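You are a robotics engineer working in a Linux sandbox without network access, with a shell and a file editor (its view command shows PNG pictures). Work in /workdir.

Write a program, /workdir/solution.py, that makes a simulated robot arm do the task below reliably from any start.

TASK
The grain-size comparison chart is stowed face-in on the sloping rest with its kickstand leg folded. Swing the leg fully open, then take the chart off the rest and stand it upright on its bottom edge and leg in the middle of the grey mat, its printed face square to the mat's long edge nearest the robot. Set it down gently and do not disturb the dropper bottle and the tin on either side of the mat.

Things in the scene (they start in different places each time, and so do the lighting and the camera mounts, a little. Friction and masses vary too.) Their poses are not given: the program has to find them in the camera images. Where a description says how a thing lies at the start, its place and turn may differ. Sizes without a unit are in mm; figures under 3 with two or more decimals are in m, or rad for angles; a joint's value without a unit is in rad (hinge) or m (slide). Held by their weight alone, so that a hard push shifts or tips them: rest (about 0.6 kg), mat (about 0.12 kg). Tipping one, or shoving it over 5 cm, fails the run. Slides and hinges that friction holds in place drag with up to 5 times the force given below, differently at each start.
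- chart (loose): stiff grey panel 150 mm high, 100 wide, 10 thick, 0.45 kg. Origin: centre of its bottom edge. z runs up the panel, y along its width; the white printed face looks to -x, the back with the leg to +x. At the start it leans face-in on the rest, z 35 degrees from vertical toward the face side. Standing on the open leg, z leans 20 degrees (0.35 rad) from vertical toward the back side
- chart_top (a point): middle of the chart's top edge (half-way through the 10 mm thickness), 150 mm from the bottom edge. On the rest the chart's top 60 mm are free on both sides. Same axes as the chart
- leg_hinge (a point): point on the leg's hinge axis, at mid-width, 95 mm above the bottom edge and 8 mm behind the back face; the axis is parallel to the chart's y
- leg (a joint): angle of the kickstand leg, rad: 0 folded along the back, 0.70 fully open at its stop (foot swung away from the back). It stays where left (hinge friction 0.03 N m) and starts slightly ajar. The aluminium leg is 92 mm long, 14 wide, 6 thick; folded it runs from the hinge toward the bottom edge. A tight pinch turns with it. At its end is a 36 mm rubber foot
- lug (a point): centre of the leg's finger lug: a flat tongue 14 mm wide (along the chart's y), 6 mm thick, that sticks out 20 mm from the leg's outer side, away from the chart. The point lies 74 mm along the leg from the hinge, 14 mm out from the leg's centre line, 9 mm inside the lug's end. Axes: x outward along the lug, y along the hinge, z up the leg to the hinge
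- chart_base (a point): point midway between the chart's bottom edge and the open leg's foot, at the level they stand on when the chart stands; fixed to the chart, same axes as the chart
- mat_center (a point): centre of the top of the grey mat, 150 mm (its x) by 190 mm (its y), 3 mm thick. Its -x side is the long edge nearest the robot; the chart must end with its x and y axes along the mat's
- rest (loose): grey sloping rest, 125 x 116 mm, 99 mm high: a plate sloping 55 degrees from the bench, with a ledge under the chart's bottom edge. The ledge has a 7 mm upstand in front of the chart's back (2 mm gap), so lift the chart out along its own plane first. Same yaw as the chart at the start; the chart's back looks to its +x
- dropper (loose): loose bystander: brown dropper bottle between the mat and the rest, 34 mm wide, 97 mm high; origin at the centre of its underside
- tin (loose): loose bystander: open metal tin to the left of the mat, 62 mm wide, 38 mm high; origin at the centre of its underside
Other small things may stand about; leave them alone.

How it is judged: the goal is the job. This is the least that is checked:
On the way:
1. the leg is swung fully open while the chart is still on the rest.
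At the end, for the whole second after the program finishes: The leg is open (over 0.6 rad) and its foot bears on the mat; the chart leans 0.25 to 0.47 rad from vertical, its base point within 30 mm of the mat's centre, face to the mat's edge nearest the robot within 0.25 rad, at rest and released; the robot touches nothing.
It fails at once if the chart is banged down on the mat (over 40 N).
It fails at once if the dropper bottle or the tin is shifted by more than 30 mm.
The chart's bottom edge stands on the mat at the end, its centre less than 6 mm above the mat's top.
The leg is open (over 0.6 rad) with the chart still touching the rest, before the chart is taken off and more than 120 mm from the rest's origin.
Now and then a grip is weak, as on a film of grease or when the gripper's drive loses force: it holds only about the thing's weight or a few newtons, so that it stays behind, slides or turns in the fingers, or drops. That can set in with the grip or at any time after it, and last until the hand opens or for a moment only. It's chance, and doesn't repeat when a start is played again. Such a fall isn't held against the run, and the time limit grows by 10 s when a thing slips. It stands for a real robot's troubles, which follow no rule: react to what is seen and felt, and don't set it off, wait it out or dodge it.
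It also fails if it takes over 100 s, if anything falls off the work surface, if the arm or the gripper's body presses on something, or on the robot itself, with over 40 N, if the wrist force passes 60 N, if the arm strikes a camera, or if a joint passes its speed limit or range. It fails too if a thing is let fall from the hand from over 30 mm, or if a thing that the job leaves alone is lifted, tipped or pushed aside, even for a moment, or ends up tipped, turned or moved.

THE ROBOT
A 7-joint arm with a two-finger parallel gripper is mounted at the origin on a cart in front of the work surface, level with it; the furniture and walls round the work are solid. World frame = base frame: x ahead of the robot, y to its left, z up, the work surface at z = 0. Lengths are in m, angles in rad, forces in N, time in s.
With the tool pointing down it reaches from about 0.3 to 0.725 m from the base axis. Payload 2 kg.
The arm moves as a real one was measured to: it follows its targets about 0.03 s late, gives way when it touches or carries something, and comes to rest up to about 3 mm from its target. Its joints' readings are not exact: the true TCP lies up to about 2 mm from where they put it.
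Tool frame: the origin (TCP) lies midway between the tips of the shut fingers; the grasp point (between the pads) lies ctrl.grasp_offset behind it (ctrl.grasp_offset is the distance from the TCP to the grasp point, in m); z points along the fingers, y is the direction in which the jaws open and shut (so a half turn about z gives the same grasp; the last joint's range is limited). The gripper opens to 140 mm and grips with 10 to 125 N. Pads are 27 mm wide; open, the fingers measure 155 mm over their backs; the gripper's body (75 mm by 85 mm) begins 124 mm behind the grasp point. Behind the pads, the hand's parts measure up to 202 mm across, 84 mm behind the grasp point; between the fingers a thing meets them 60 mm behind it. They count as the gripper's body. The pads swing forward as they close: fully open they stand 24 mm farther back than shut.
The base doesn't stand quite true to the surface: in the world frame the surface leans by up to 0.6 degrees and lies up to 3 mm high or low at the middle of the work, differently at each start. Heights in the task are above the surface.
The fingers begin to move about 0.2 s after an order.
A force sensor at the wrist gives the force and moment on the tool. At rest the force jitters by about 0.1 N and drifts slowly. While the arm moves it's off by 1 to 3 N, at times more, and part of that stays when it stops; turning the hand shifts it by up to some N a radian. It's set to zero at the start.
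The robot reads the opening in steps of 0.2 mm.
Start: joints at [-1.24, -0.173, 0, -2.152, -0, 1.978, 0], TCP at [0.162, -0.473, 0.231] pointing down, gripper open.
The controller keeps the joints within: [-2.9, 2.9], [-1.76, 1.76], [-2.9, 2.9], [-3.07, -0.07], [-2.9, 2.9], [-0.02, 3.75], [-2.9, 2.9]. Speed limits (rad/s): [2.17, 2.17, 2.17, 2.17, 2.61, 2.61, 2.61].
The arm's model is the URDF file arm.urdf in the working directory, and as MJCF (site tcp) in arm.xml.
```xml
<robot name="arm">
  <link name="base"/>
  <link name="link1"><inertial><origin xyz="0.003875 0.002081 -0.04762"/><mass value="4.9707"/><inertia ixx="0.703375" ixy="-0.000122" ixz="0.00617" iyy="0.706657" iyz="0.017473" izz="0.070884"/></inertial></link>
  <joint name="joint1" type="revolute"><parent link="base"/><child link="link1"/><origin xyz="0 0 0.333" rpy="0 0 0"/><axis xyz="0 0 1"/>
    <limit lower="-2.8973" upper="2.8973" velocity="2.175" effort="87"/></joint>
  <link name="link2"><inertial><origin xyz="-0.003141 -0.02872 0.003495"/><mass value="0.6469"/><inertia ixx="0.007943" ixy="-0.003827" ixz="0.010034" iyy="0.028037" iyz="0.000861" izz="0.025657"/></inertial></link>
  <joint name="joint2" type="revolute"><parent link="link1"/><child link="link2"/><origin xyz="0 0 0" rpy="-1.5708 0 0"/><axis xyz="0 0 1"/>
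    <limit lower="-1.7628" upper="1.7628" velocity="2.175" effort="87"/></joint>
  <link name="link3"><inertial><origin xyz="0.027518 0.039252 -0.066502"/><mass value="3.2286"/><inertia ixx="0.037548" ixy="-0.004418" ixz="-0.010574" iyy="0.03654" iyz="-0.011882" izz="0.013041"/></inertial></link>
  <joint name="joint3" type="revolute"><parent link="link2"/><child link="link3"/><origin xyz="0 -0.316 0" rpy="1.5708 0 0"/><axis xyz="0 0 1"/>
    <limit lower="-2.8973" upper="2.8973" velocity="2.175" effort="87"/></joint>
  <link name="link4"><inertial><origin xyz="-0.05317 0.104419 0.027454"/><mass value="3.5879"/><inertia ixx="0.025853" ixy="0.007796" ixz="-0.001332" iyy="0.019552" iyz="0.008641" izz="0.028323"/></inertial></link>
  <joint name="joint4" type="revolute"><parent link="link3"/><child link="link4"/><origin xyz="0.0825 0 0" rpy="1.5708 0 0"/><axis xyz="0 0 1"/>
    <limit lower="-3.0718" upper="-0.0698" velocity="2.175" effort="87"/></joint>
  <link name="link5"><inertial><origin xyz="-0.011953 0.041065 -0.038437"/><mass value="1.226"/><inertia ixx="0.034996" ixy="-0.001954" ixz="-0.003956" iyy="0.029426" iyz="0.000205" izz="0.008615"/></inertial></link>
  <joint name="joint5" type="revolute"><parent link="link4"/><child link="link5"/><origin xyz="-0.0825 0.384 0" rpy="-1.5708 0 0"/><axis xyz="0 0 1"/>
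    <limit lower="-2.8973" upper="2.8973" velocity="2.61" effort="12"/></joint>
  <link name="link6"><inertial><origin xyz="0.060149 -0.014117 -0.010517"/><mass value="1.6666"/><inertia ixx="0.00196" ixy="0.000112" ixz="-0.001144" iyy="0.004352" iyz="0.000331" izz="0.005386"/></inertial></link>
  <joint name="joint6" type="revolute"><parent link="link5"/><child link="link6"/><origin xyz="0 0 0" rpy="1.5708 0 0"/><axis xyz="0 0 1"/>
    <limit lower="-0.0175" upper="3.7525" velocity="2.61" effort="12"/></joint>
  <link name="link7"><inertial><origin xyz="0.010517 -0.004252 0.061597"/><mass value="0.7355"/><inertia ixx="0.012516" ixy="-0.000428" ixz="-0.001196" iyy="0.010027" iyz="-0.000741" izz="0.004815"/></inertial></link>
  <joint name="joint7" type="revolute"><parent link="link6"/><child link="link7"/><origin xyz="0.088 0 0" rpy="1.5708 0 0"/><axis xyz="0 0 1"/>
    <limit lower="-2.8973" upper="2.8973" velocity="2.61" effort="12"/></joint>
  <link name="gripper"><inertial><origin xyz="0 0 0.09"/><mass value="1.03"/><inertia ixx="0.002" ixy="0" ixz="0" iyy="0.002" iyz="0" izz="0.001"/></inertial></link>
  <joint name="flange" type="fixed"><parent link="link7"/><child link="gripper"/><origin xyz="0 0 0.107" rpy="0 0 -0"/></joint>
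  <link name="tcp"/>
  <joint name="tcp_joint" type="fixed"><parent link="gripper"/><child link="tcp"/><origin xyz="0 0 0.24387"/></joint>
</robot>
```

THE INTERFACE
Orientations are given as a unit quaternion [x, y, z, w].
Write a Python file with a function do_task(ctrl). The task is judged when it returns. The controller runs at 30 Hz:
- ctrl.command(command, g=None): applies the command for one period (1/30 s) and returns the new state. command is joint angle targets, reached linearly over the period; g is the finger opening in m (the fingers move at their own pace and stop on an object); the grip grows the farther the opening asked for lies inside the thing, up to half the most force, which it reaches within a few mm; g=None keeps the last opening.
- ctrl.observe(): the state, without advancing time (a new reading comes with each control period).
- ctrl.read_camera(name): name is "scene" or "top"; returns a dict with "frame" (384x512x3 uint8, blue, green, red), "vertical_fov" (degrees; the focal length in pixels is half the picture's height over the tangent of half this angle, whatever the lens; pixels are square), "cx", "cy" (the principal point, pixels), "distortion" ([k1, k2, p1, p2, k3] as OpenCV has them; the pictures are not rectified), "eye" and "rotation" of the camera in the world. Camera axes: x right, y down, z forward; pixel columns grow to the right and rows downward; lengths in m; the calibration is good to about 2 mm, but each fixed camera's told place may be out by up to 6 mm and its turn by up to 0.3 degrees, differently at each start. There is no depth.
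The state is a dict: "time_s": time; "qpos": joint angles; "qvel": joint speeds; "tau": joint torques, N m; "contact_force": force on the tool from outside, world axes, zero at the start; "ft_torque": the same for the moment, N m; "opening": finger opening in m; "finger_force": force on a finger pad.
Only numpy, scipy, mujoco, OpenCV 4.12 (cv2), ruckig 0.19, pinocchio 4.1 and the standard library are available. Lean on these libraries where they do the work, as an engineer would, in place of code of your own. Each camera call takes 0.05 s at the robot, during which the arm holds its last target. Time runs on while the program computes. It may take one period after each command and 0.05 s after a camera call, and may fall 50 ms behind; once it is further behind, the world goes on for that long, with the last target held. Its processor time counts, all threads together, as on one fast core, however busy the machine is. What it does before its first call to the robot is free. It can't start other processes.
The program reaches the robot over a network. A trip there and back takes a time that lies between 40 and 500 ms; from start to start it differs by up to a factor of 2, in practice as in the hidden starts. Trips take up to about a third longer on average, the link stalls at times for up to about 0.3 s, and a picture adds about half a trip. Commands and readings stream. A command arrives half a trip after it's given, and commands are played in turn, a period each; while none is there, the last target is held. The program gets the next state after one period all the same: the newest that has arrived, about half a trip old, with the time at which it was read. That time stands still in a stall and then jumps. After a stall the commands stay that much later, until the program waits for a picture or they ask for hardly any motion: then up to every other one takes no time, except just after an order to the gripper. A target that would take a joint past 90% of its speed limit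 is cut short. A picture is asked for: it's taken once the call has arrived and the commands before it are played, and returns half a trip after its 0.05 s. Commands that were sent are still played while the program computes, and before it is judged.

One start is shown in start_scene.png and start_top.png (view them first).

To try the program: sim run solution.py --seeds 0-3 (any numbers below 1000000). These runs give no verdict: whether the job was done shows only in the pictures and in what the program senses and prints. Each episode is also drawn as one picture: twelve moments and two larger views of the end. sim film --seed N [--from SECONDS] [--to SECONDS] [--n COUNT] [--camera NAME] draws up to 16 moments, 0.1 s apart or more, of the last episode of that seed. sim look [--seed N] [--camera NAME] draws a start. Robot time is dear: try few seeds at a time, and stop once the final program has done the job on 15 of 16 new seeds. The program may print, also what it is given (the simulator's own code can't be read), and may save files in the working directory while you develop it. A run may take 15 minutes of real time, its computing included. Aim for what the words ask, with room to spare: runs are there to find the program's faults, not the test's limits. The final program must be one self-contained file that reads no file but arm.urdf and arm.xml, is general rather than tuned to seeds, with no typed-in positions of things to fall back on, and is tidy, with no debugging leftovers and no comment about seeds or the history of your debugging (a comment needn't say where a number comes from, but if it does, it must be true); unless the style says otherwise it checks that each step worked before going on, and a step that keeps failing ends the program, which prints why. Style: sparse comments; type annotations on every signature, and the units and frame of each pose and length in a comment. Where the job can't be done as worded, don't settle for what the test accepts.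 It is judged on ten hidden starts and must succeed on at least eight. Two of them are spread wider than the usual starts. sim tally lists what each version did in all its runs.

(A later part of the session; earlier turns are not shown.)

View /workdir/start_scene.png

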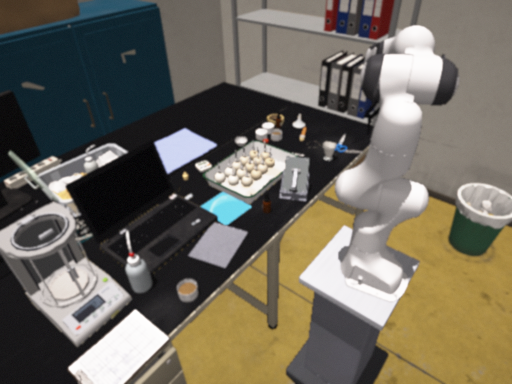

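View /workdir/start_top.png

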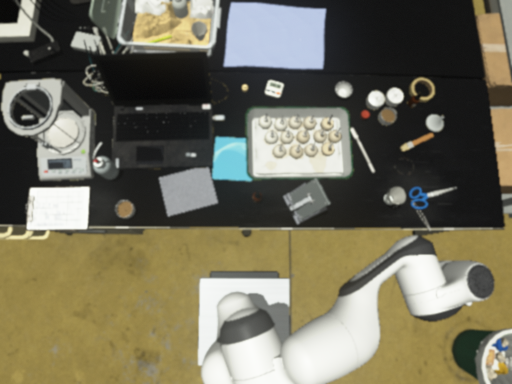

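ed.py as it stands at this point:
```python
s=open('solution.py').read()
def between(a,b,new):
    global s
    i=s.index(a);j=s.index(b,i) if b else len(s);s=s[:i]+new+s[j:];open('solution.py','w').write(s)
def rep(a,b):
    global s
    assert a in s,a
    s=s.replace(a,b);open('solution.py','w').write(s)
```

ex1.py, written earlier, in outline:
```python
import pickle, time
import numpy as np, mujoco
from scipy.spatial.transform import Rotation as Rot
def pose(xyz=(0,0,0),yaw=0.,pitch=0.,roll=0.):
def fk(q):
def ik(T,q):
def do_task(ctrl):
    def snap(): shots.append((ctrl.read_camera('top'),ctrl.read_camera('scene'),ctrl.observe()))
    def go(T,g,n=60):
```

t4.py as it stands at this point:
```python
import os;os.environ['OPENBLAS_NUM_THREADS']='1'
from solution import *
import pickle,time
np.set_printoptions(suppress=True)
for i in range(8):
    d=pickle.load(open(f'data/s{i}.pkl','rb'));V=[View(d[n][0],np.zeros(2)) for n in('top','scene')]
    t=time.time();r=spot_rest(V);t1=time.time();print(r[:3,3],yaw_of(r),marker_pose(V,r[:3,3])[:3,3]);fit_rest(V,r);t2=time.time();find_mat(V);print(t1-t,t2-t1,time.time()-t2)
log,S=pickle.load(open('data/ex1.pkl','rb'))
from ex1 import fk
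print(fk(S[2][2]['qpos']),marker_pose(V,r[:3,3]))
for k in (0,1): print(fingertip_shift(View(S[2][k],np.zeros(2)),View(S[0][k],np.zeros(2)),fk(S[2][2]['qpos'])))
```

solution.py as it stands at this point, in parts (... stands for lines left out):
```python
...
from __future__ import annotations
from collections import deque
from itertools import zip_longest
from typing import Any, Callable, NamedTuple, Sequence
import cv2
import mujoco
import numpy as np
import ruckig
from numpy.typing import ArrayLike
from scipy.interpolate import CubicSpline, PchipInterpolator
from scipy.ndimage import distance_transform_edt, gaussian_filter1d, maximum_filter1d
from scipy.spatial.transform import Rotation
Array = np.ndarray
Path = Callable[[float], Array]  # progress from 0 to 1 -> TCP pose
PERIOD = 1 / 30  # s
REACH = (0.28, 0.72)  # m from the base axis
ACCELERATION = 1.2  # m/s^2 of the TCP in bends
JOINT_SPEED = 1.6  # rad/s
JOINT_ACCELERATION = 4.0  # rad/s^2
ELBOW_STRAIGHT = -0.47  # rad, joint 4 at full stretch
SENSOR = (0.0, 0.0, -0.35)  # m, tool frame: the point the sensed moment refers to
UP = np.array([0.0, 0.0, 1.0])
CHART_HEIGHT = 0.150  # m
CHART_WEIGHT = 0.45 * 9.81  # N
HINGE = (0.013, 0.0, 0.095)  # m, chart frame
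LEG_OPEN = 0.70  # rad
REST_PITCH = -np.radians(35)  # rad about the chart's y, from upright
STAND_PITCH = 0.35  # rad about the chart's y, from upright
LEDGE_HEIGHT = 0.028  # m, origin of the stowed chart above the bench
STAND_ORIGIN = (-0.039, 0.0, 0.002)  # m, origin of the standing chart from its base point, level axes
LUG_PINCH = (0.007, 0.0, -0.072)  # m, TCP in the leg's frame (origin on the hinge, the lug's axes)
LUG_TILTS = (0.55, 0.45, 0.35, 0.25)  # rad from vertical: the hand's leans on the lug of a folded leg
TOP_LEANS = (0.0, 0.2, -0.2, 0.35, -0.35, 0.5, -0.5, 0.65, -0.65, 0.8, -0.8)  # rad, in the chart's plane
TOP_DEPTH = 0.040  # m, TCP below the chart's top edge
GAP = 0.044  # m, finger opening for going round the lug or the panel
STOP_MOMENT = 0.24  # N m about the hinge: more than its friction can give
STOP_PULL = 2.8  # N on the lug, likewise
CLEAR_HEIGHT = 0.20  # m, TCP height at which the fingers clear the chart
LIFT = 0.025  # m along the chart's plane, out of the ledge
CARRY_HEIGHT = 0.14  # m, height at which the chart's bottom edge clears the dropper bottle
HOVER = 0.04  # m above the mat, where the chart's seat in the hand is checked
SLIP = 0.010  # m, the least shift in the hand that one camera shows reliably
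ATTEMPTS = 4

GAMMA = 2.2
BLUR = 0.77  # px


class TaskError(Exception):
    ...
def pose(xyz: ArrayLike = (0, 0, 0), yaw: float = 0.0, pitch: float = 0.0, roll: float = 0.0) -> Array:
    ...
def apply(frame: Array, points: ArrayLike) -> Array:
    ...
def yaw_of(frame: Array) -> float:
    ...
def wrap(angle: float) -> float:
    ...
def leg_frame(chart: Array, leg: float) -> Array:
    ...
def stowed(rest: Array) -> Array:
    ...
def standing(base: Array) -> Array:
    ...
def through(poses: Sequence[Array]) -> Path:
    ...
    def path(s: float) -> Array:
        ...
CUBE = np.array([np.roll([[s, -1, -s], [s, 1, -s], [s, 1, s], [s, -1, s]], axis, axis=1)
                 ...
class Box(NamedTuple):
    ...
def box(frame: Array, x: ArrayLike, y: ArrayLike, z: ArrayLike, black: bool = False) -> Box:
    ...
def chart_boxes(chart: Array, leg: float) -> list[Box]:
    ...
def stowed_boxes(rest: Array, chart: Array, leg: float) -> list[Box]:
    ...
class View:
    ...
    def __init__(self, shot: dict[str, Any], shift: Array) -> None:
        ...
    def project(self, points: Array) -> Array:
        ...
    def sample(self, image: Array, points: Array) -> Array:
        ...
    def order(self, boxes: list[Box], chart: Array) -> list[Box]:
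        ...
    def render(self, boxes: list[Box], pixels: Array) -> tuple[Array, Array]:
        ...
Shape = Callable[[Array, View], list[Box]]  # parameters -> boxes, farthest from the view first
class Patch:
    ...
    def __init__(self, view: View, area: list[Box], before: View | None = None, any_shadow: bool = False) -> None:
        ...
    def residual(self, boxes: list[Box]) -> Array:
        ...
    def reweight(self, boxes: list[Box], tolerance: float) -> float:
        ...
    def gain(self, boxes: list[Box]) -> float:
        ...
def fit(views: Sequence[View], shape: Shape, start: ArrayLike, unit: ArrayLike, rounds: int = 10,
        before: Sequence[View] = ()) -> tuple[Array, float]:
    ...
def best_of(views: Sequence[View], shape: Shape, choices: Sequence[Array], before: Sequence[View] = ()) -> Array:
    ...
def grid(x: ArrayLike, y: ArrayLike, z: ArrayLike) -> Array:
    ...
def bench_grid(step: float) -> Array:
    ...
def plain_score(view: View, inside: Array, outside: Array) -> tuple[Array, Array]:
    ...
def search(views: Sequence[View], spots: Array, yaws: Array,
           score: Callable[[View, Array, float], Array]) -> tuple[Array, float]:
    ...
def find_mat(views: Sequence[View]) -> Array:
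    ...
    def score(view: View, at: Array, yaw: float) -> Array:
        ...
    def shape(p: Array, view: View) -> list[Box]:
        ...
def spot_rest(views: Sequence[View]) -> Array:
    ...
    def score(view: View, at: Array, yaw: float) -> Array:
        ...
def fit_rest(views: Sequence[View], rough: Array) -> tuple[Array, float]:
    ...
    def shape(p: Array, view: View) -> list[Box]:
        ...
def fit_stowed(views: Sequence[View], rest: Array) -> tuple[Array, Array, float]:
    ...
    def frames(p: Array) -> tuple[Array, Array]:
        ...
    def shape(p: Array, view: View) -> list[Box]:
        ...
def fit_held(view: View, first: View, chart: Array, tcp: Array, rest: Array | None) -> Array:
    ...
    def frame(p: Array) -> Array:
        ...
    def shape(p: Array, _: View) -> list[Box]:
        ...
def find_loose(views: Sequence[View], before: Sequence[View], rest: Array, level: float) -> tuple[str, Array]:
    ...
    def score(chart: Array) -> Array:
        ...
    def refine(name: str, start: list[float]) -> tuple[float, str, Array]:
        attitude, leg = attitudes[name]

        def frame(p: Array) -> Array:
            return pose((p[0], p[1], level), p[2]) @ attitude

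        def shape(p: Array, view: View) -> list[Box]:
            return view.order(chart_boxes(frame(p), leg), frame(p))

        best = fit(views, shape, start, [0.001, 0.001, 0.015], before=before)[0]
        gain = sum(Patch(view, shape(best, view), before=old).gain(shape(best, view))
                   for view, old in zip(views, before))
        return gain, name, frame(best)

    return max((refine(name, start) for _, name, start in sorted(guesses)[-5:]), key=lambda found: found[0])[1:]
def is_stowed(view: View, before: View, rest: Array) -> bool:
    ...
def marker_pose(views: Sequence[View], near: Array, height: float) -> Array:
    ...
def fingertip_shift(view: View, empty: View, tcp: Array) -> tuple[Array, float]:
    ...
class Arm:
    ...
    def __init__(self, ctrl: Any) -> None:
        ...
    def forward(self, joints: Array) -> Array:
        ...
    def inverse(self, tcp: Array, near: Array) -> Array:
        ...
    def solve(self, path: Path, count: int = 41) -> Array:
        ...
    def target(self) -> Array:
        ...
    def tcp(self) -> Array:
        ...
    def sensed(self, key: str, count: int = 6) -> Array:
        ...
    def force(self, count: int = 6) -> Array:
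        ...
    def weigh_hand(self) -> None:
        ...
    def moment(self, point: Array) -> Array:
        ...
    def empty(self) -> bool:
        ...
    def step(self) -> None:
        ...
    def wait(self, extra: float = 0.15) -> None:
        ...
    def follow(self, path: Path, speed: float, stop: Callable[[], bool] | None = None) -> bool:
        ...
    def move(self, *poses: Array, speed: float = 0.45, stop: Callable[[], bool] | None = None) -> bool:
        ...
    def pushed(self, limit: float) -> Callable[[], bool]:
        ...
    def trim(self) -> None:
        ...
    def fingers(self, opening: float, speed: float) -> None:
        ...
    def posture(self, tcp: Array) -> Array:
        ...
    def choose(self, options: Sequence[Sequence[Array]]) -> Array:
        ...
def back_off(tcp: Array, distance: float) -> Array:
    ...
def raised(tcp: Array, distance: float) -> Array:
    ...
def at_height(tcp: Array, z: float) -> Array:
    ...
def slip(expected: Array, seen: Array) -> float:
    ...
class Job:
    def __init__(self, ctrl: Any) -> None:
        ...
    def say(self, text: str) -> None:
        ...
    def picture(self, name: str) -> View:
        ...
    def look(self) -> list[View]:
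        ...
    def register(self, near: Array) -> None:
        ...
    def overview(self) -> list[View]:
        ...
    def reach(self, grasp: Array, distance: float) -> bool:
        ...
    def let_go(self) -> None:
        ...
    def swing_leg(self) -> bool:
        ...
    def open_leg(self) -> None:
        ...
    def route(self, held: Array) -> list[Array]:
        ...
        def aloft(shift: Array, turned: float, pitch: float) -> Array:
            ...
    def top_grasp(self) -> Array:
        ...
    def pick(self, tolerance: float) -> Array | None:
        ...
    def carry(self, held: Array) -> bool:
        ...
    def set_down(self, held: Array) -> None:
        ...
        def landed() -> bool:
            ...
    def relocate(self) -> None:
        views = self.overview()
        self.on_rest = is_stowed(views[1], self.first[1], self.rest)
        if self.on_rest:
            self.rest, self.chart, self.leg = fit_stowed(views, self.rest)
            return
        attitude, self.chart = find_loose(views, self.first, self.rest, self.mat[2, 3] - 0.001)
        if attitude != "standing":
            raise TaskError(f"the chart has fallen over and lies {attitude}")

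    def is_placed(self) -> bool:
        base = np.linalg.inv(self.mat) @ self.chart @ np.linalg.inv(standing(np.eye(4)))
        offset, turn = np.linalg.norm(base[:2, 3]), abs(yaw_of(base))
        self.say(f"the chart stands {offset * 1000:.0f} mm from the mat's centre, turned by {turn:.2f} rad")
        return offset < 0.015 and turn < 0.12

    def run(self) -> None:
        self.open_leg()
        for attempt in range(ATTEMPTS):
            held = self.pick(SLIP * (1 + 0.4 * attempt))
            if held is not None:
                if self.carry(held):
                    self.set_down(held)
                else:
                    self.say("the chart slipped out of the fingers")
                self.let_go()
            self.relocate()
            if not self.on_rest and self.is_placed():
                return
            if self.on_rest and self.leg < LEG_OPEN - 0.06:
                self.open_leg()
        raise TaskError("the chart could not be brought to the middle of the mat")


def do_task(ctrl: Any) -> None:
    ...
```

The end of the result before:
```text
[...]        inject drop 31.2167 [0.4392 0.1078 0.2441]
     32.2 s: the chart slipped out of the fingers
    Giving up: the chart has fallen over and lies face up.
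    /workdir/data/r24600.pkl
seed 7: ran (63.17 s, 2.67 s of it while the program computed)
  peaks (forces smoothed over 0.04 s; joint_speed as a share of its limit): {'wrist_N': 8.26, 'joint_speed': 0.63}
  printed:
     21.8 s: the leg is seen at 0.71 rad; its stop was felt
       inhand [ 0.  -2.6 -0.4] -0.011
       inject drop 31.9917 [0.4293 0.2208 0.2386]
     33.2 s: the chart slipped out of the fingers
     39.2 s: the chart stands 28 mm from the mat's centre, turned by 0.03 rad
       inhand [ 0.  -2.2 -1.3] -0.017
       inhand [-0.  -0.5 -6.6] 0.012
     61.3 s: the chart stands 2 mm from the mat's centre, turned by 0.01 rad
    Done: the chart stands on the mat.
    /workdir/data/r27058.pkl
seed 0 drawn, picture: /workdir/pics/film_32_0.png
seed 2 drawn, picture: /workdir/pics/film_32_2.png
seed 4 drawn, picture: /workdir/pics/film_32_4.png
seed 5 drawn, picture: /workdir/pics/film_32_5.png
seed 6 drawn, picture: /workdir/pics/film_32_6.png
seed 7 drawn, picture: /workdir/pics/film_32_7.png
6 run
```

```bash
cd /workdir; cp data/r82898.pkl data/rdown.pkl; cp data/r24600.pkl data/rup.pkl; python3 - <<'E'
import cv2,numpy as np
T=[]
for k in (4,6,7):
    a=cv2.imread(f'pics/film_32_{k}.png');T.append(np.hstack([cv2.resize(a[820:960,170:430],None,fx=3.5,fy=3.5,interpolation=cv2.INTER_CUBIC),cv2.resize(a[850:990,770:1030],None,fx=3.5,fy=3.5,interpolation=cv2.INTER_CUBIC)]))
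cv2.imwrite('z.png',np.vstack(T))
E
```

View /workdir/z.png

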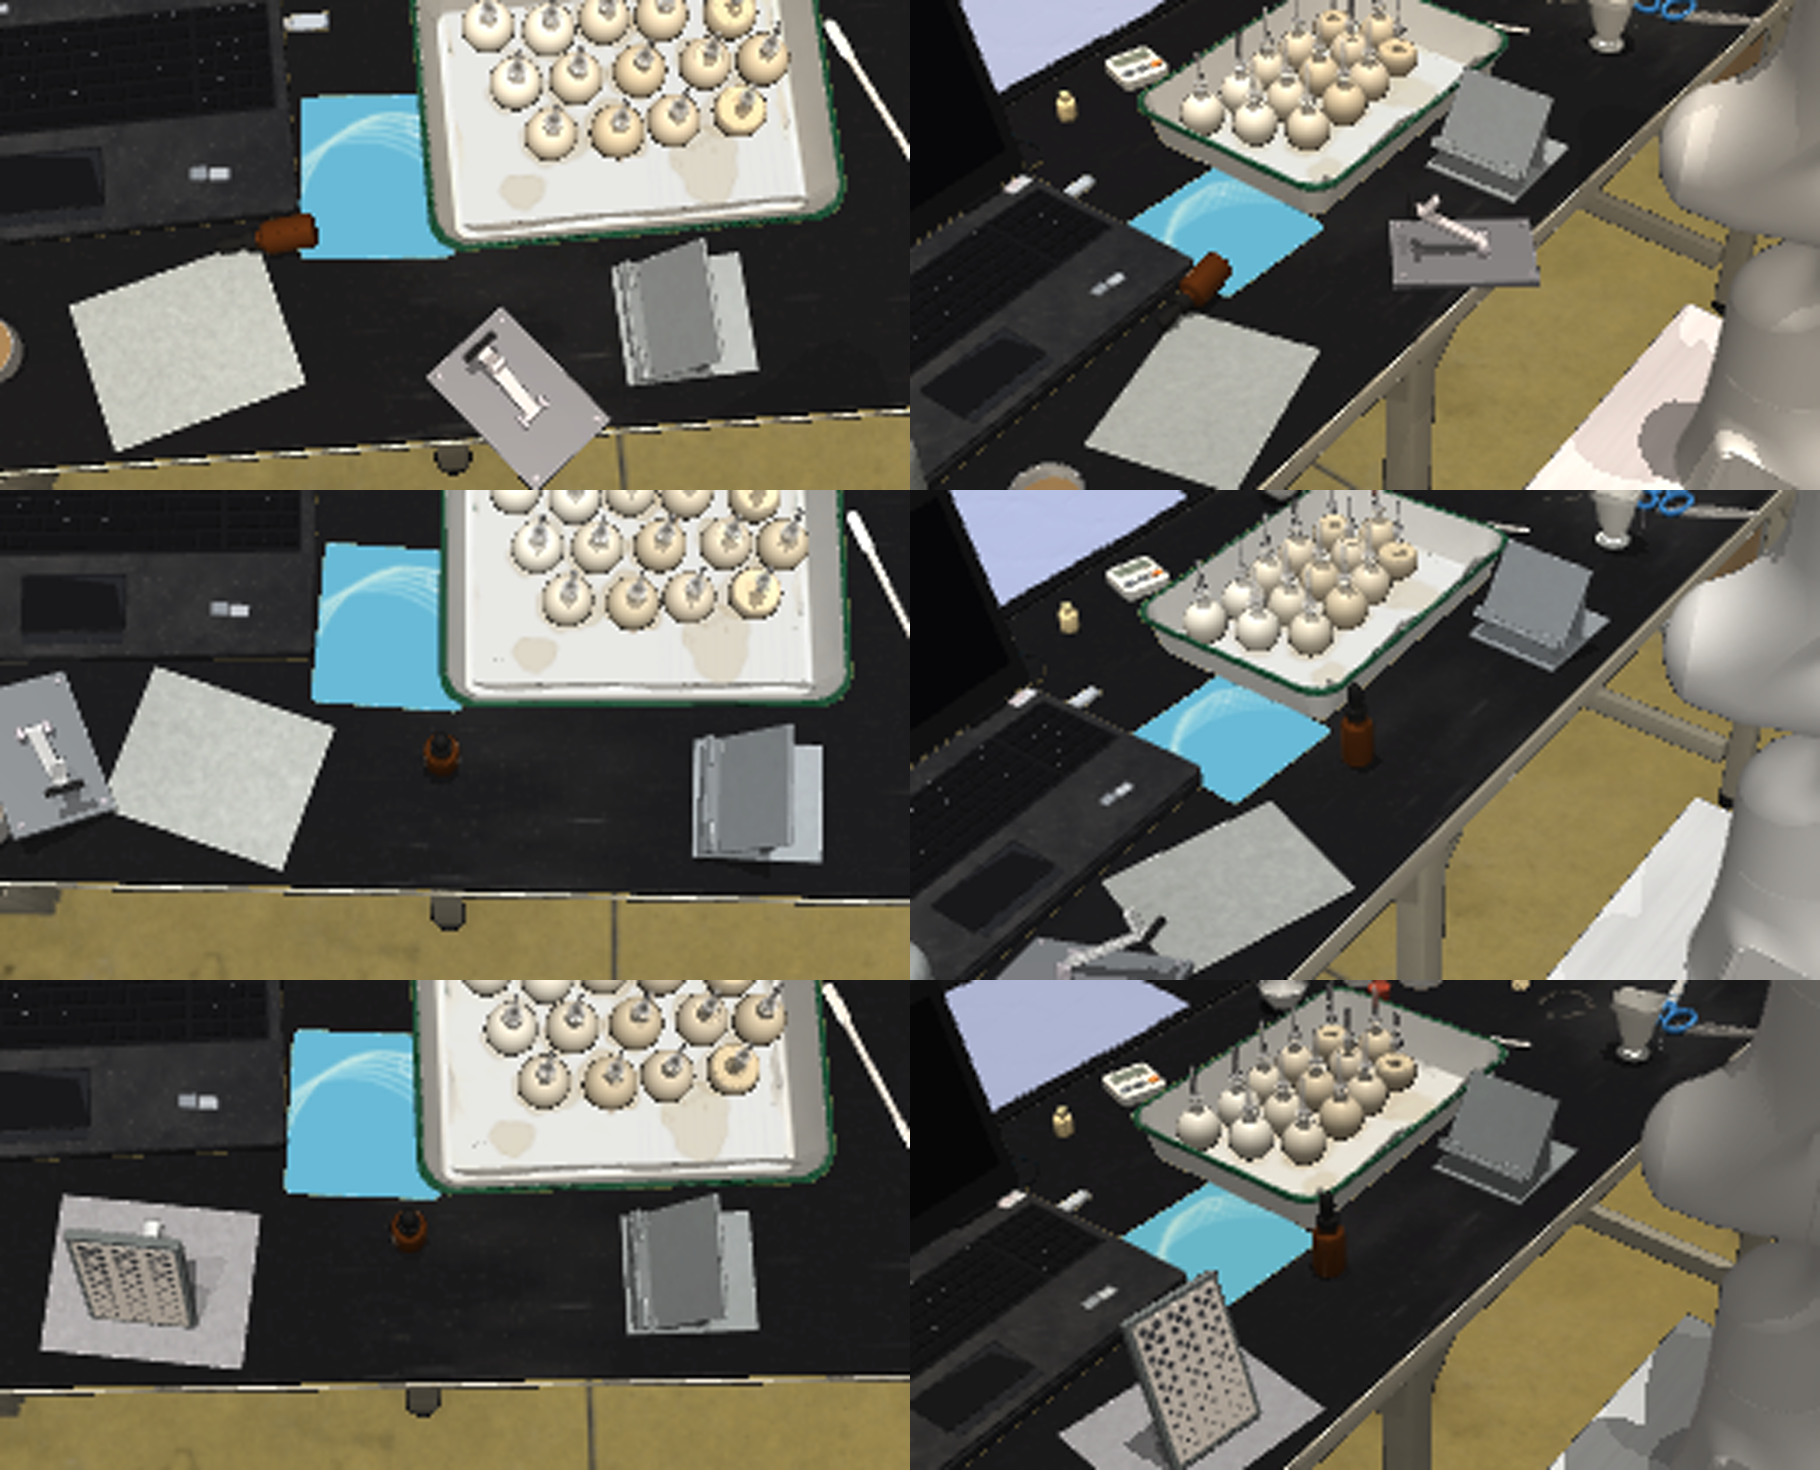

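```bash
cd /workdir; python3 - <<'E'
from ed import *
rep('raise TaskError(f"the chart has fallen over and lies {attitude}")','raise TaskError("the chart has fallen over, and its top edge cannot be gripped")')
rep('return pose((p[0], p[1], level), p[2]) @ attitude','return pose((p[0], p[1], level), p[2]) @ attitude @ pose(pitch=p[3])')
rep('fit(views, shape, start, [0.001, 0.001, 0.015], before=before)','fit(views, shape, [*start, 0.0], [0.001, 0.001, 0.015, 0.008], before=before)')
rep('''        if attitude != "standing":''','''        if attitude != "standing" or abs(pitch_of(self.chart) - STAND_PITCH) > 0.2:''')
rep('def wrap(','''def pitch_of(frame: Array) -> float:
    return float(np.arctan2(-frame[2, 0], frame[2, 2]))


def wrap(''')
between('''        self.say(f"the chart stands''','    def run(','''        lean = pitch_of(self.chart)
        self.say(f"the chart stands {offset * 1000:.0f} mm from the mat's centre, "
                 f"turned by {turn:.2f} rad and leaning {lean:.2f} rad")
        return offset < 0.015 and turn < 0.12 and abs(lean - STAND_PITCH) < 0.08

''')
rep('''            if self.on_rest and self.leg <''','''            if self.arm.state["time_s"] > LAST_TRY:
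                raise TaskError("there is no time left for another try")
            if self.on_rest and self.leg <''')
rep('ATTEMPTS = 4','LAST_TRY = 80.0  # s\nATTEMPTS = 4')
E
cat > t8.py <<'E'
import os;os.environ['OPENBLAS_NUM_THREADS']='1'
from solution import *
import pickle,glob
from ex1 import fk
np.set_printoptions(suppress=True,precision=1,linewidth=200)
inv=np.linalg.inv
for r in sorted(glob.glob('data/r*.pkl')):
    log,S=pickle.load(open(r,'rb'));sh=[np.zeros(2),np.zeros(2)]
    V=[View(s[1],sh[s[0]=='scene']) for s in S]
    for k in (0,1): sh[k]+=fingertip_shift(V[2+k],V[k],fk(S[3][2]['qpos']))[0]
    R,leg=fit_rest(V[:2],spot_rest(V[:2]));M=find_mat(V[:2])
    n,F=find_loose(V[-2:],V[:2],R,M[2,3]-.001);b=inv(M)@F@inv(standing(np.eye(4)))
    print(r,n,b[:2,3]*1e3,round(yaw_of(b),2),round(pitch_of(F),2))
E
python3 t8.py; for i in $(seq 20 35); do sim look --seed $i --camera top; done > /tmp/l; python3 - <<'E'
import cv2,numpy as np
T=[cv2.resize(cv2.imread(l.split()[-1])[130:250,90:410],None,fx=1.5,fy=1.5) for l in open('/tmp/l')]
cv2.imwrite('/workdir/z.png',np.vstack([np.hstack(T[i:i+4]) for i in range(0,16,4)]))
E
```

View /workdir/z.png

```bash
cd /workdir; sed -n '1,62p;/^# -* arm/,$p' solution.py; wc -l solution.py; awk 'length>118' solution.py
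```

```text
data/r00237.pkl standing [-1.2 -1. ] 0.04 0.35
data/r16683.pkl standing [1.4 1.3] 0.0 0.36
data/r16775.pkl standing [2.6 0.8] 0.01 0.35
data/r24600.pkl face up [-103.3  122.5] 0.62 1.72
data/r27058.pkl standing [2.8 0.3] 0.02 0.33
data/r47856.pkl standing [-0.7 -2.3] 0.02 0.34
data/r53672.pkl standing [-0.9  1.1] 0.02 0.33
data/r68377.pkl standing [4.1 3. ] 0.02 0.35
data/r82898.pkl face down [ -99.1 -249.7] 0.4 -1.54
data/r83143.pkl standing [0.7 1.9] 0.01 0.34
data/r83777.pkl standing [2.  0.7] 0.01 0.34
data/r94746.pkl standing [-0.6  3.3] 0.02 0.35
data/r97499.pkl standing [ 0.  -0.5] 0.02 0.33
data/rdown.pkl face down [ -99.1 -249.7] 0.4 -1.54
data/rup.pkl face up [-103.3  122.5] 0.62 1.72
```

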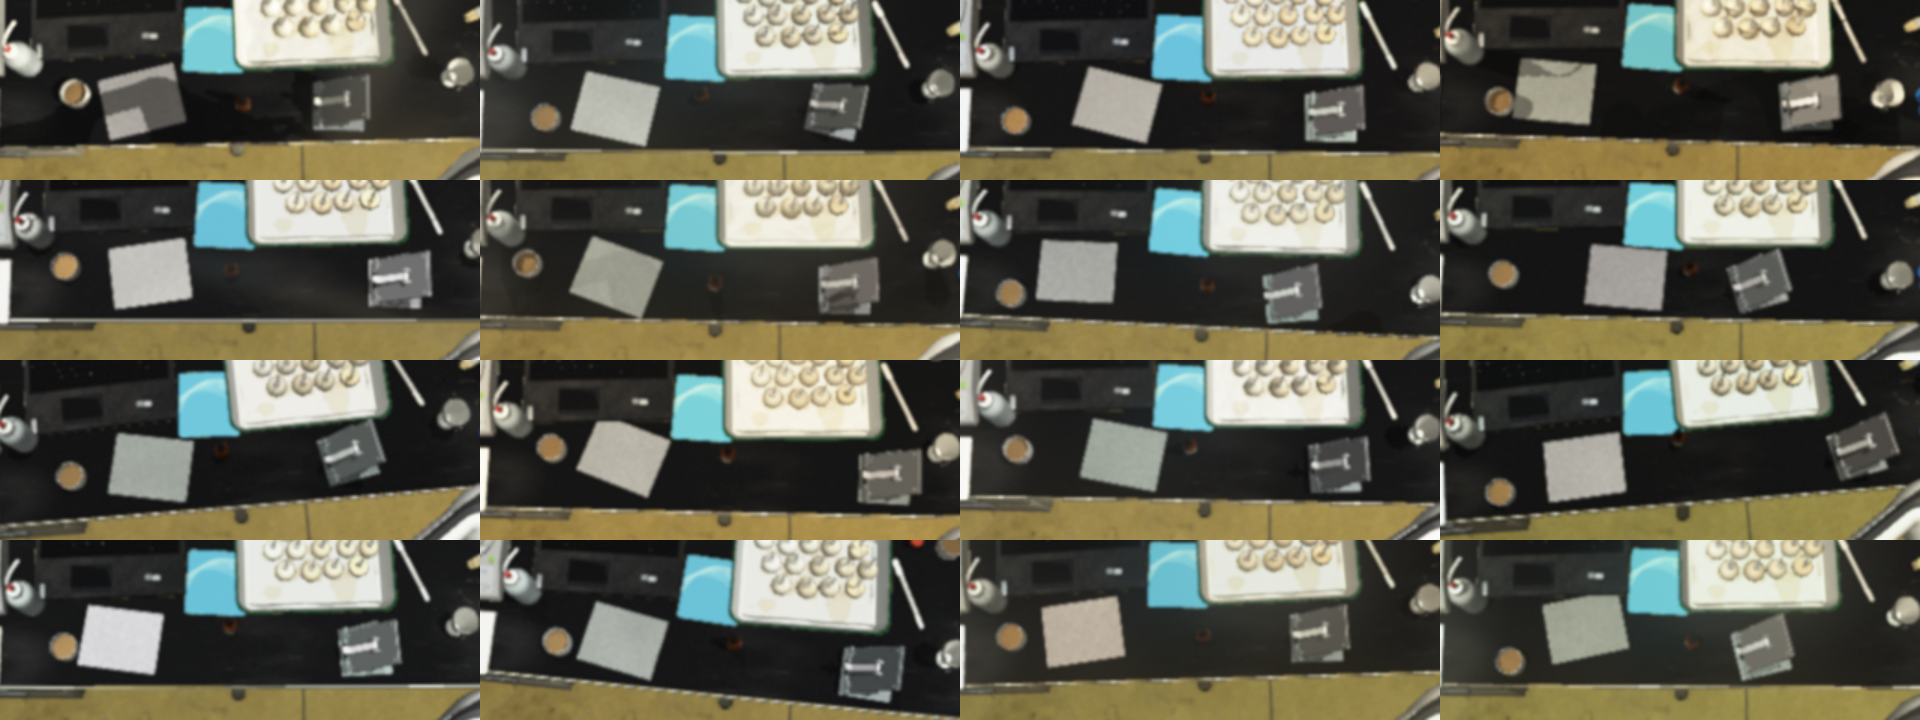

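```text
"""Open the chart's kickstand leg on its rest, then stand the chart on the mat.

Lengths are in m, angles in rad, forces in N and times in s unless a comment says otherwise.
A pose is a 4x4 transform; poses and points are in the world frame unless a comment says otherwise.
"""
from __future__ import annotations

from collections import deque
from itertools import zip_longest
from typing import Any, Callable, NamedTuple, Sequence

import cv2
import mujoco
import numpy as np
import ruckig
from numpy.typing import ArrayLike
from scipy.interpolate import CubicSpline, PchipInterpolator
from scipy.ndimage import distance_transform_edt, gaussian_filter1d, maximum_filter1d
from scipy.spatial.transform import Rotation

Array = np.ndarray
Path = Callable[[float], Array]  # progress from 0 to 1 -> TCP pose

PERIOD = 1 / 30  # s
REACH = (0.28, 0.72)  # m from the base axis
ACCELERATION = 1.2  # m/s^2 of the TCP in bends
JOINT_SPEED = 1.6  # rad/s
JOINT_ACCELERATION = 4.0  # rad/s^2
ELBOW_STRAIGHT = -0.47  # rad, joint 4 at full stretch
SENSOR = (0.0, 0.0, -0.35)  # m, tool frame: the point the sensed moment refers to
UP = np.array([0.0, 0.0, 1.0])

CHART_HEIGHT = 0.150  # m
CHART_WEIGHT = 0.45 * 9.81  # N
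HINGE = (0.013, 0.0, 0.095)  # m, chart frame
LEG_OPEN = 0.70  # rad
REST_PITCH = -np.radians(35)  # rad about the chart's y, from upright
STAND_PITCH = 0.35  # rad about the chart's y, from upright
LEDGE_HEIGHT = 0.028  # m, origin of the stowed chart above the bench
STAND_ORIGIN = (-0.039, 0.0, 0.002)  # m, origin of the standing chart from its base point, level axes

LUG_PINCH = (0.007, 0.0, -0.072)  # m, TCP in the leg's frame (origin on the hinge, the lug's axes)
LUG_TILTS = (0.55, 0.45, 0.35, 0.25)  # rad from vertical: the hand's leans on the lug of a folded leg
TOP_LEANS = (0.0, 0.2, -0.2, 0.35, -0.35, 0.5, -0.5, 0.65, -0.65, 0.8, -0.8)  # rad, in the chart's plane
TOP_DEPTH = 0.040  # m, TCP below the chart's top edge
GAP = 0.044  # m, finger opening for going round the lug or the panel
STOP_MOMENT = 0.24  # N m about the hinge: more than its friction can give
STOP_PULL = 2.8  # N on the lug, likewise
CLEAR_HEIGHT = 0.20  # m, TCP height at which the fingers clear the chart
LIFT = 0.025  # m along the chart's plane, out of the ledge
CARRY_HEIGHT = 0.14  # m, height at which the chart's bottom edge clears the dropper bottle
HOVER = 0.04  # m above the mat, where the chart's seat in the hand is checked
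SLIP = 0.010  # m, the least shift in the hand that one camera shows reliably
LAST_TRY = 80.0  # s
ATTEMPTS = 4

GAMMA = 2.2
BLUR = 0.77  # px


class TaskError(Exception):
    """A step failed for good."""
# ---------------------------------------------------------------- arm

class Arm:
    """Cartesian motion, gripping and force sensing over the delayed link."""

    def __init__(self, ctrl: Any) -> None:
        self.model = mujoco.MjModel.from_xml_path("arm.xml")
        self.data = mujoco.MjData(self.model)
        self.ctrl = ctrl
        self.state = ctrl.observe()
        self.joints = np.array(self.state["qpos"])
        self.home = self.joints.copy()
        self.bias = np.zeros(7)  # rad, added to the targets against the arm's standing error
        self.opening = float(self.state["opening"])
        self.delay = 0.5  # s from a command to the reading that shows it
        self.readings: deque[dict[str, Any]] = deque([self.state], maxlen=6)
        self.hand_moment = 0.0  # N m, from the hand's own weight when it is held level

    def forward(self, joints: Array) -> Array:
        self.data.qpos[:] = joints
        mujoco.mj_kinematics(self.model, self.data)
        out = np.eye(4)
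        out[:3, :3], out[:3, 3] = self.data.site_xmat[0].reshape(3, 3), self.data.site_xpos[0]
        return out

    def inverse(self, tcp: Array, near: Array) -> Array:
        """Joint angles for a pose, with joint 3 left as it is and joint 7 unbounded."""
        joints, jacobian = near.copy(), np.zeros((6, 7))
        low, high = np.r_[self.model.jnt_range[:6], [[-np.inf, np.inf]]].T
        for _ in range(40):
            now = self.forward(joints)
            turn = cv2.Rodrigues(tcp[:3, :3] @ now[:3, :3].T)[0].ravel()
            error = np.r_[tcp[:3, 3] - now[:3, 3], turn]
            if np.abs(error).max() < 2e-5:
                return joints
            mujoco.mj_comPos(self.model, self.data)
            mujoco.mj_jacSite(self.model, self.data, jacobian[:3], jacobian[3:], 0)
            jacobian[:, 2] = 0
            step = jacobian.T @ np.linalg.solve(jacobian @ jacobian.T + 1e-5 * np.eye(6), error)
            joints = np.clip(joints + step * min(1.0, 0.3 / np.abs(step).max()), low + 0.08, high - 0.08)
        raise TaskError(f"the arm cannot reach {np.round(tcp[:3, 3], 3)}")

    def solve(self, path: Path, count: int = 41) -> Array:
        knots = [self.joints]
        for s in np.linspace(0, 1, count)[1:]:
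            knots.append(self.inverse(path(s), knots[-1]))
        out = np.array(knots)
        # Spin the hand the other way round if the short way passes the end of its range.
        out[:, 6] += np.linspace(0, wrap(out[-1, 6]) - out[-1, 6], count)
        if np.abs(out[:, 6]).max() > self.model.jnt_range[6, 1] - 0.05:
            raise TaskError("the wrist cannot turn far enough")
        return out

    @property
    def target(self) -> Array:
        return self.forward(self.joints)

    @property
    def tcp(self) -> Array:
        return self.forward(self.state["qpos"])

    def sensed(self, key: str, count: int = 6) -> Array:
        return np.mean([reading[key] for reading in self.readings][-count:], axis=0)

    def force(self, count: int = 6) -> Array:
        return self.sensed("contact_force", count)

    def weigh_hand(self) -> None:
        """To be called with the hand empty, tilted and at rest."""
        lever = np.cross(UP, self.tcp[:3, 2])
        self.hand_moment = self.sensed("ft_torque") @ lever / (lever @ lever)

    def moment(self, point: Array) -> Array:
        """Moment (N m) of the contact forces about a point."""
        torque = self.sensed("ft_torque") - self.hand_moment * np.cross(UP, self.tcp[:3, 2])
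        return torque + np.cross(apply(self.tcp, SENSOR) - point, self.force())

    def empty(self) -> bool:
        return self.state["opening"] < 0.005

    def step(self) -> None:
        self.state = self.ctrl.command(self.joints + self.bias, self.opening)
        self.readings.append(self.state)

    def wait(self, extra: float = 0.15) -> None:
        """Hold still until the readings have caught up with the commands, plus `extra`."""
        until = self.state["time_s"] + self.delay + extra
        while self.state["time_s"] < until or (
                np.abs(self.state["qvel"]).max() > 0.02 and self.state["time_s"] < until + 1):
            self.step()

    def follow(self, path: Path, speed: float, stop: Callable[[], bool] | None = None) -> bool:
        """Follow a path at up to `speed` (m/s); False if `stop` ended it early."""
        padded = np.pad(self.solve(path), ((6, 6), (0, 0)), "reflect", reflect_type="odd")
        knots = gaussian_filter1d(padded, 1.5, axis=0)[6:-6]
        points = np.array([self.forward(q)[:3, 3] for q in knots])
        travel, bend = (np.linalg.norm(np.diff(points, n, axis=0), axis=1) for n in (1, 2))
        turn, swerve = (np.abs(np.diff(knots, n, axis=0)).max(1) for n in (1, 2))
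        curving = np.sqrt(np.maximum(bend / ACCELERATION, swerve / JOINT_ACCELERATION))
        spans = np.max([travel / speed, turn / JOINT_SPEED, np.r_[0, curving], np.r_[curving, 0]], axis=0)
        # Progress is in seconds at full speed.
        progress = np.r_[0, np.cumsum(gaussian_filter1d(maximum_filter1d(spans, 3), 2.0) + 1e-6)]
        spline = CubicSpline(progress, knots)
        timer, goal, now = ruckig.Ruckig(1, PERIOD), ruckig.InputParameter(1), ruckig.OutputParameter(1)
        ramp = 0.1 + speed  # s to reach full speed
        goal.target_position = [progress[-1]]
        goal.max_velocity, goal.max_acceleration, goal.max_jerk = [1.0], [1 / ramp], [3 / ramp ** 2]
        stopped = False
        while True:
            result = timer.update(goal, now)
            now.pass_to_input(goal)
            self.joints = spline(min(now.new_position[0], progress[-1]))
            self.step()
            if result != ruckig.Result.Working:
                return not stopped
            if stop and not stopped and stop():
                stopped, goal.control_interface = True, ruckig.ControlInterface.Velocity

    def move(self, *poses: Array, speed: float = 0.45, stop: Callable[[], bool] | None = None) -> bool:
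        return self.follow(through([self.target, *poses]), speed, stop)

    def pushed(self, limit: float) -> Callable[[], bool]:
        """A test for the force having changed by over `limit` from what it is now."""
        before = self.force()
        return lambda: bool(np.linalg.norm(self.force(2) - before) > limit)

    def trim(self) -> None:
        """Take out the error with which the arm has come to rest."""
        self.wait(0.05)
        error = np.clip(self.joints - self.state["qpos"], -0.01, 0.01)
        for _ in range(5):
            self.bias = self.bias + error / 5
            self.step()

    def fingers(self, opening: float, speed: float) -> None:
        """Move the fingers at `speed` (m/s) and wait for them."""
        count = int(abs(opening - self.opening) / speed / PERIOD) + 2
        for value in np.linspace(self.opening, opening, count)[1:]:
            self.opening = float(value)
            self.step()
        self.wait(0.35)
        for _ in range(30):
            if abs(self.sensed("opening") - self.state["opening"]) < 0.0003:
                break
            self.step()

    def posture(self, tcp: Array) -> Array:
        """The joint angles the arm would come to at a pose."""
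        bearing = np.arctan2(tcp[1, 3], tcp[0, 3])
        return self.inverse(tcp, np.r_[bearing, self.home[1:6], bearing - np.arctan2(tcp[1, 0], tcp[0, 0])])

    def choose(self, options: Sequence[Sequence[Array]]) -> Array:
        """Pick a grasp: each option is one, followed by the poses it leads to; earlier ones are preferred."""
        low, high = self.model.jnt_range[:6].T
        best, most = None, -np.inf
        for option in options:
            try:
                joints = np.array([self.posture(tcp) for tcp in option])
            except TaskError:
                continue
            room = min((joints[:, :6] - low).min(), (high - joints[:, :6]).min(),
                       (ELBOW_STRAIGHT - joints[:, 3].max()) / 3, 0.28)
            if room > most:
                wrist = np.unwrap(joints[:, 6])
                flip = abs(wrap((wrist.min() + wrist.max()) / 2)) > np.pi / 2
                best, most = option[0] @ pose(yaw=np.pi * flip), room
        if best is None:
            raise TaskError("no grasp is within the arm's reach")
        return best


# ---------------------------------------------------------------- task

def back_off(tcp: Array, distance: float) -> Array:
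    return tcp @ pose((0, 0, -distance))


def raised(tcp: Array, distance: float) -> Array:
    return pose(UP * distance) @ tcp


def at_height(tcp: Array, z: float) -> Array:
    return raised(tcp, z - tcp[2, 3])


def slip(expected: Array, seen: Array) -> float:
    """How far (m) the worse of the chart's bottom corners is out of place."""
    corners = grid(0.0, [-0.05, 0.05], 0.0)  # m, chart frame
    return float(np.linalg.norm(apply(seen, corners) - apply(expected, corners), axis=1).max())


class Job:
    def __init__(self, ctrl: Any) -> None:
        """Register the cameras, then find the rest, the chart and the mat."""
        self.ctrl = ctrl
        self.arm = Arm(ctrl)
        self.shifts = {"top": np.zeros(2), "scene": np.zeros(2)}  # px, shared by all views of a camera
        began = self.arm.state["time_s"]
        self.first = self.look()
        self.arm.delay = float(np.clip((self.arm.state["time_s"] - began) / 2.4, 0.15, 0.7))
        self.register(spot_rest(self.first)[:3, 3])
        self.rest, self.leg = fit_rest(self.first, spot_rest(self.first))
        self.chart, self.on_rest = stowed(self.rest), True
        self.mat = find_mat(self.first)

    def say(self, text: str) -> None:
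        print(f"{self.arm.state['time_s']:5.1f} s: {text}")

    def picture(self, name: str) -> View:
        shot = self.ctrl.read_camera(name)
        self.arm.step()
        return View(shot, self.shifts[name])

    def look(self) -> list[View]:
        return [self.picture(name) for name in self.shifts]

    def register(self, near: Array) -> None:
        """Correct both camera models by showing them the fingertips."""
        arm = self.arm
        arm.opening = 0.0
        for attempt in range(ATTEMPTS):
            marker = marker_pose(self.first, near, 0.2 + 0.02 * attempt)
            arm.move(at_height(through([arm.target, marker])(0.5), 0.27), marker)
            arm.wait(0.0)
            found = [fingertip_shift(view, empty, arm.tcp) for view, empty in zip(self.look(), self.first)]
            if min(quality for _, quality in found) > 0.88:
                for shift, (offset, _) in zip(self.shifts.values(), found):
                    shift += offset
                arm.weigh_hand()
                return
            self.say("the fingertips were not seen clearly")
        raise TaskError("the cameras cannot be registered to the fingertips")

    def overview(self) -> list[View]:
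        """Both pictures, taken with the arm out of the way."""
        arm = self.arm
        arm.move(at_height(arm.target, max(CLEAR_HEIGHT, arm.target[2, 3])), at_height(arm.forward(arm.home), 0.28))
        return self.look()

    def reach(self, grasp: Array, distance: float) -> bool:
        """Bring the parted fingers to a grasp, the last `distance` along their axis; False if blocked."""
        arm = self.arm
        arm.opening = GAP
        entry = back_off(grasp, distance)
        arm.move(at_height(entry, CLEAR_HEIGHT), entry)
        arm.wait()
        if arm.move(grasp, speed=0.05, stop=arm.pushed(5)):
            arm.trim()
            return True
        self.say("the fingers met something on their way in")
        arm.move(entry, speed=0.1)
        return False

    def let_go(self) -> None:
        self.arm.fingers(GAP, 0.05)
        self.arm.move(back_off(self.arm.target, 0.06), speed=0.15)

    def swing_leg(self) -> bool:
        """Pinch the lug and turn the hand about the hinge; True if the leg's stop was felt."""
        arm = self.arm
        hinge = leg_frame(self.chart, self.leg)
        swing = leg_frame(self.chart, LEG_OPEN + 0.15) @ np.linalg.inv(hinge)
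        pinches = [pose(apply(hinge, LUG_PINCH), yaw_of(hinge), tilt - self.leg, np.pi) for tilt in LUG_TILTS]
        pinch = arm.choose([(p, at_height(swing @ p, CLEAR_HEIGHT)) for p in pinches])
        if not self.reach(pinch, 0.045):
            return False
        idle_moment, idle_force = arm.moment(hinge[:3, 3]), arm.force()
        arm.fingers(0.010, 0.04)
        if arm.state["finger_force"] < 3:
            self.say("the lug is not pinched")
            self.let_go()
            return False
        held, jammed = np.linalg.inv(hinge) @ pinch, arm.pushed(9)
        angles = np.r_[self.leg, max(self.leg, LEG_OPEN) + np.linspace(0.03, 0.15, 5)]
        at_stop = False
        for start, end in zip(angles, angles[1:]):
            free = arm.follow(lambda s: leg_frame(self.chart, start + s * (end - start)) @ held, 0.02, jammed)
            arm.wait(0.25)
            # Past the stop the hand either levers the chart against the upstand or starts to lift it.
            moment = (arm.moment(hinge[:3, 3]) - idle_moment) @ hinge[:3, 1]
            at_stop = moment > STOP_MOMENT or (idle_force - arm.force())[2] > STOP_PULL
            if at_stop or not free or arm.state["finger_force"] < 1:
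                break
        self.let_go()
        return at_stop

    def open_leg(self) -> None:
        stops = 0
        for _ in range(ATTEMPTS):
            stops += self.swing_leg()
            self.rest, self.chart, self.leg = fit_stowed(self.overview(), self.rest)
            self.say(f"the leg is seen at {self.leg:.2f} rad; its stop was {'' if stops else 'not '}felt")
            if self.leg > LEG_OPEN - 0.035 * min(stops, 2):
                return
        raise TaskError("the leg does not open fully")

    def route(self, held: Array) -> list[Array]:
        """TCP poses that take the lifted chart to just above the mat; `held` is the TCP in the chart frame."""
        hover = raised(standing(self.mat) @ held, HOVER)
        start = self.chart @ pose(UP * LIFT) @ held
        way = (hover - start)[:3, 3]
        if np.linalg.norm(way[:2]) < 0.05:
            return [hover]
        yaw, turn = yaw_of(self.chart), wrap(yaw_of(self.mat) - yaw_of(self.chart))

        def aloft(shift: Array, turned: float, pitch: float) -> Array:
            tcp = pose(UP * CARRY_HEIGHT, yaw + turned * turn, pitch) @ held
            tcp[:2, 3] = start[:2, 3] + shift[:2]
            return tcp

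        out = apply(pose(yaw=yaw), (0.045, 0, 0))
        rise = aloft(out, 0.1, -0.15) if self.on_rest else aloft(np.zeros(3), 0.0, STAND_PITCH)
        # A hand that leans sideways would crowd the elbow if the chart took its standing lean this early.
        return [rise, aloft(0.45 * way, 0.5, STAND_PITCH - abs(held[1, 2])), aloft(0.94 * way, 1.0, STAND_PITCH), hover]

    def top_grasp(self) -> Array:
        offset = self.ctrl.grasp_offset
        pads = self.chart @ pose(UP * (CHART_HEIGHT - TOP_DEPTH + offset))
        grasps = [pads @ pose(roll=lean) @ pose(-UP * offset, np.pi / 2, roll=np.pi) for lean in TOP_LEANS]
        return self.arm.choose([(grasp, at_height(back_off(grasp, 0.06), CLEAR_HEIGHT),
                                 *self.route(np.linalg.inv(self.chart) @ grasp)) for grasp in grasps])

    def pick(self, tolerance: float) -> Array | None:
        """Lift the chart along its plane; returns the TCP's pose in the chart frame if the grip holds."""
        arm = self.arm
        grasp = self.top_grasp()
        if not self.reach(grasp, TOP_DEPTH + 0.015):
            return None
        arm.fingers(0.0, 0.04)
        held = np.linalg.inv(self.chart) @ arm.tcp
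        # The pads centre the panel between them.
        held[0, 3] = 0.0
        along = self.chart[:3, 2]
        if not arm.empty():
            free = arm.move(pose(LIFT * along) @ grasp, speed=0.06, stop=arm.pushed(14))
            view = self.picture("scene")
            expected = arm.tcp @ np.linalg.inv(held)
            seen = fit_held(view, self.first[1], expected, arm.tcp, self.rest if self.on_rest else None)
            if free and not arm.empty() and arm.state["finger_force"] > 25 and slip(expected, seen) < tolerance:
                return held
            risen = np.clip((seen - self.chart)[:3, 3] @ along, 0, LIFT)
            if not arm.empty():
                arm.move(pose(-risen * along) @ arm.target, speed=0.02, stop=arm.pushed(8))
        self.say("the grip on the chart did not hold")
        self.let_go()
        return None

    def carry(self, held: Array) -> bool:
        """False if the chart was lost on the way."""
        if self.arm.move(*self.route(held), speed=0.3, stop=self.arm.empty):
            self.arm.trim()
        return not self.arm.empty()

    def set_down(self, held: Array) -> None:
        """Lower the chart until the mat bears its weight."""
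        arm = self.arm
        view = self.picture("scene")
        expected = arm.tcp @ np.linalg.inv(held)
        seen = fit_held(view, self.first[1], expected, arm.tcp, None)
        goal = standing(self.mat) @ held
        lowest = goal[2, 3] - 0.014
        if slip(expected, seen) > SLIP:
            self.say("the chart has shifted in the fingers")
            goal = standing(self.mat) @ np.linalg.inv(seen) @ arm.tcp
        hanging = arm.force()[2]

        def landed() -> bool:
            return arm.empty() or arm.force(2)[2] - hanging > CHART_WEIGHT / 2

        arm.move(raised(goal, 0.01), speed=0.025, stop=landed)
        for _ in range(ATTEMPTS):
            if not landed():
                arm.move(at_height(goal, lowest), speed=0.006, stop=landed)
            arm.wait()
            if landed():
                return
        # The hand is now lower than a hanging chart would let it be, so the chart was down already.
        self.say("no touch-down was felt")

    def relocate(self) -> None:
        views = self.overview()
        self.on_rest = is_stowed(views[1], self.first[1], self.rest)
        if self.on_rest:
            self.rest, self.chart, self.leg = fit_stowed(views, self.rest)
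            return
        attitude, self.chart = find_loose(views, self.first, self.rest, self.mat[2, 3] - 0.001)
        if attitude != "standing" or abs(pitch_of(self.chart) - STAND_PITCH) > 0.2:
            raise TaskError("the chart has fallen over, and its top edge cannot be gripped")

    def is_placed(self) -> bool:
        base = np.linalg.inv(self.mat) @ self.chart @ np.linalg.inv(standing(np.eye(4)))
        offset, turn = np.linalg.norm(base[:2, 3]), abs(yaw_of(base))
        lean = pitch_of(self.chart)
        self.say(f"the chart stands {offset * 1000:.0f} mm from the mat's centre, "
                 f"turned by {turn:.2f} rad and leaning {lean:.2f} rad")
        return offset < 0.015 and turn < 0.12 and abs(lean - STAND_PITCH) < 0.08

    def run(self) -> None:
        self.open_leg()
        for attempt in range(ATTEMPTS):
            held = self.pick(SLIP * (1 + 0.4 * attempt))
            if held is not None:
                if self.carry(held):
                    self.set_down(held)
                else:
                    self.say("the chart slipped out of the fingers")
                self.let_go()
            self.relocate()
            if not self.on_rest and self.is_placed():
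                return
            if self.arm.state["time_s"] > LAST_TRY:
                raise TaskError("there is no time left for another try")
            if self.on_rest and self.leg < LEG_OPEN - 0.06:
                self.open_leg()
        raise TaskError("the chart could not be brought to the middle of the mat")


def do_task(ctrl: Any) -> None:
    cv2.setNumThreads(1)
    try:
        Job(ctrl).run()
        print("Done: the chart stands on the mat.")
    except TaskError as error:
        print(f"Giving up: {error}.")
934 solution.py
        return [rise, aloft(0.45 * way, 0.5, STAND_PITCH - abs(held[1, 2])), aloft(0.94 * way, 1.0, STAND_PITCH), hover]
```

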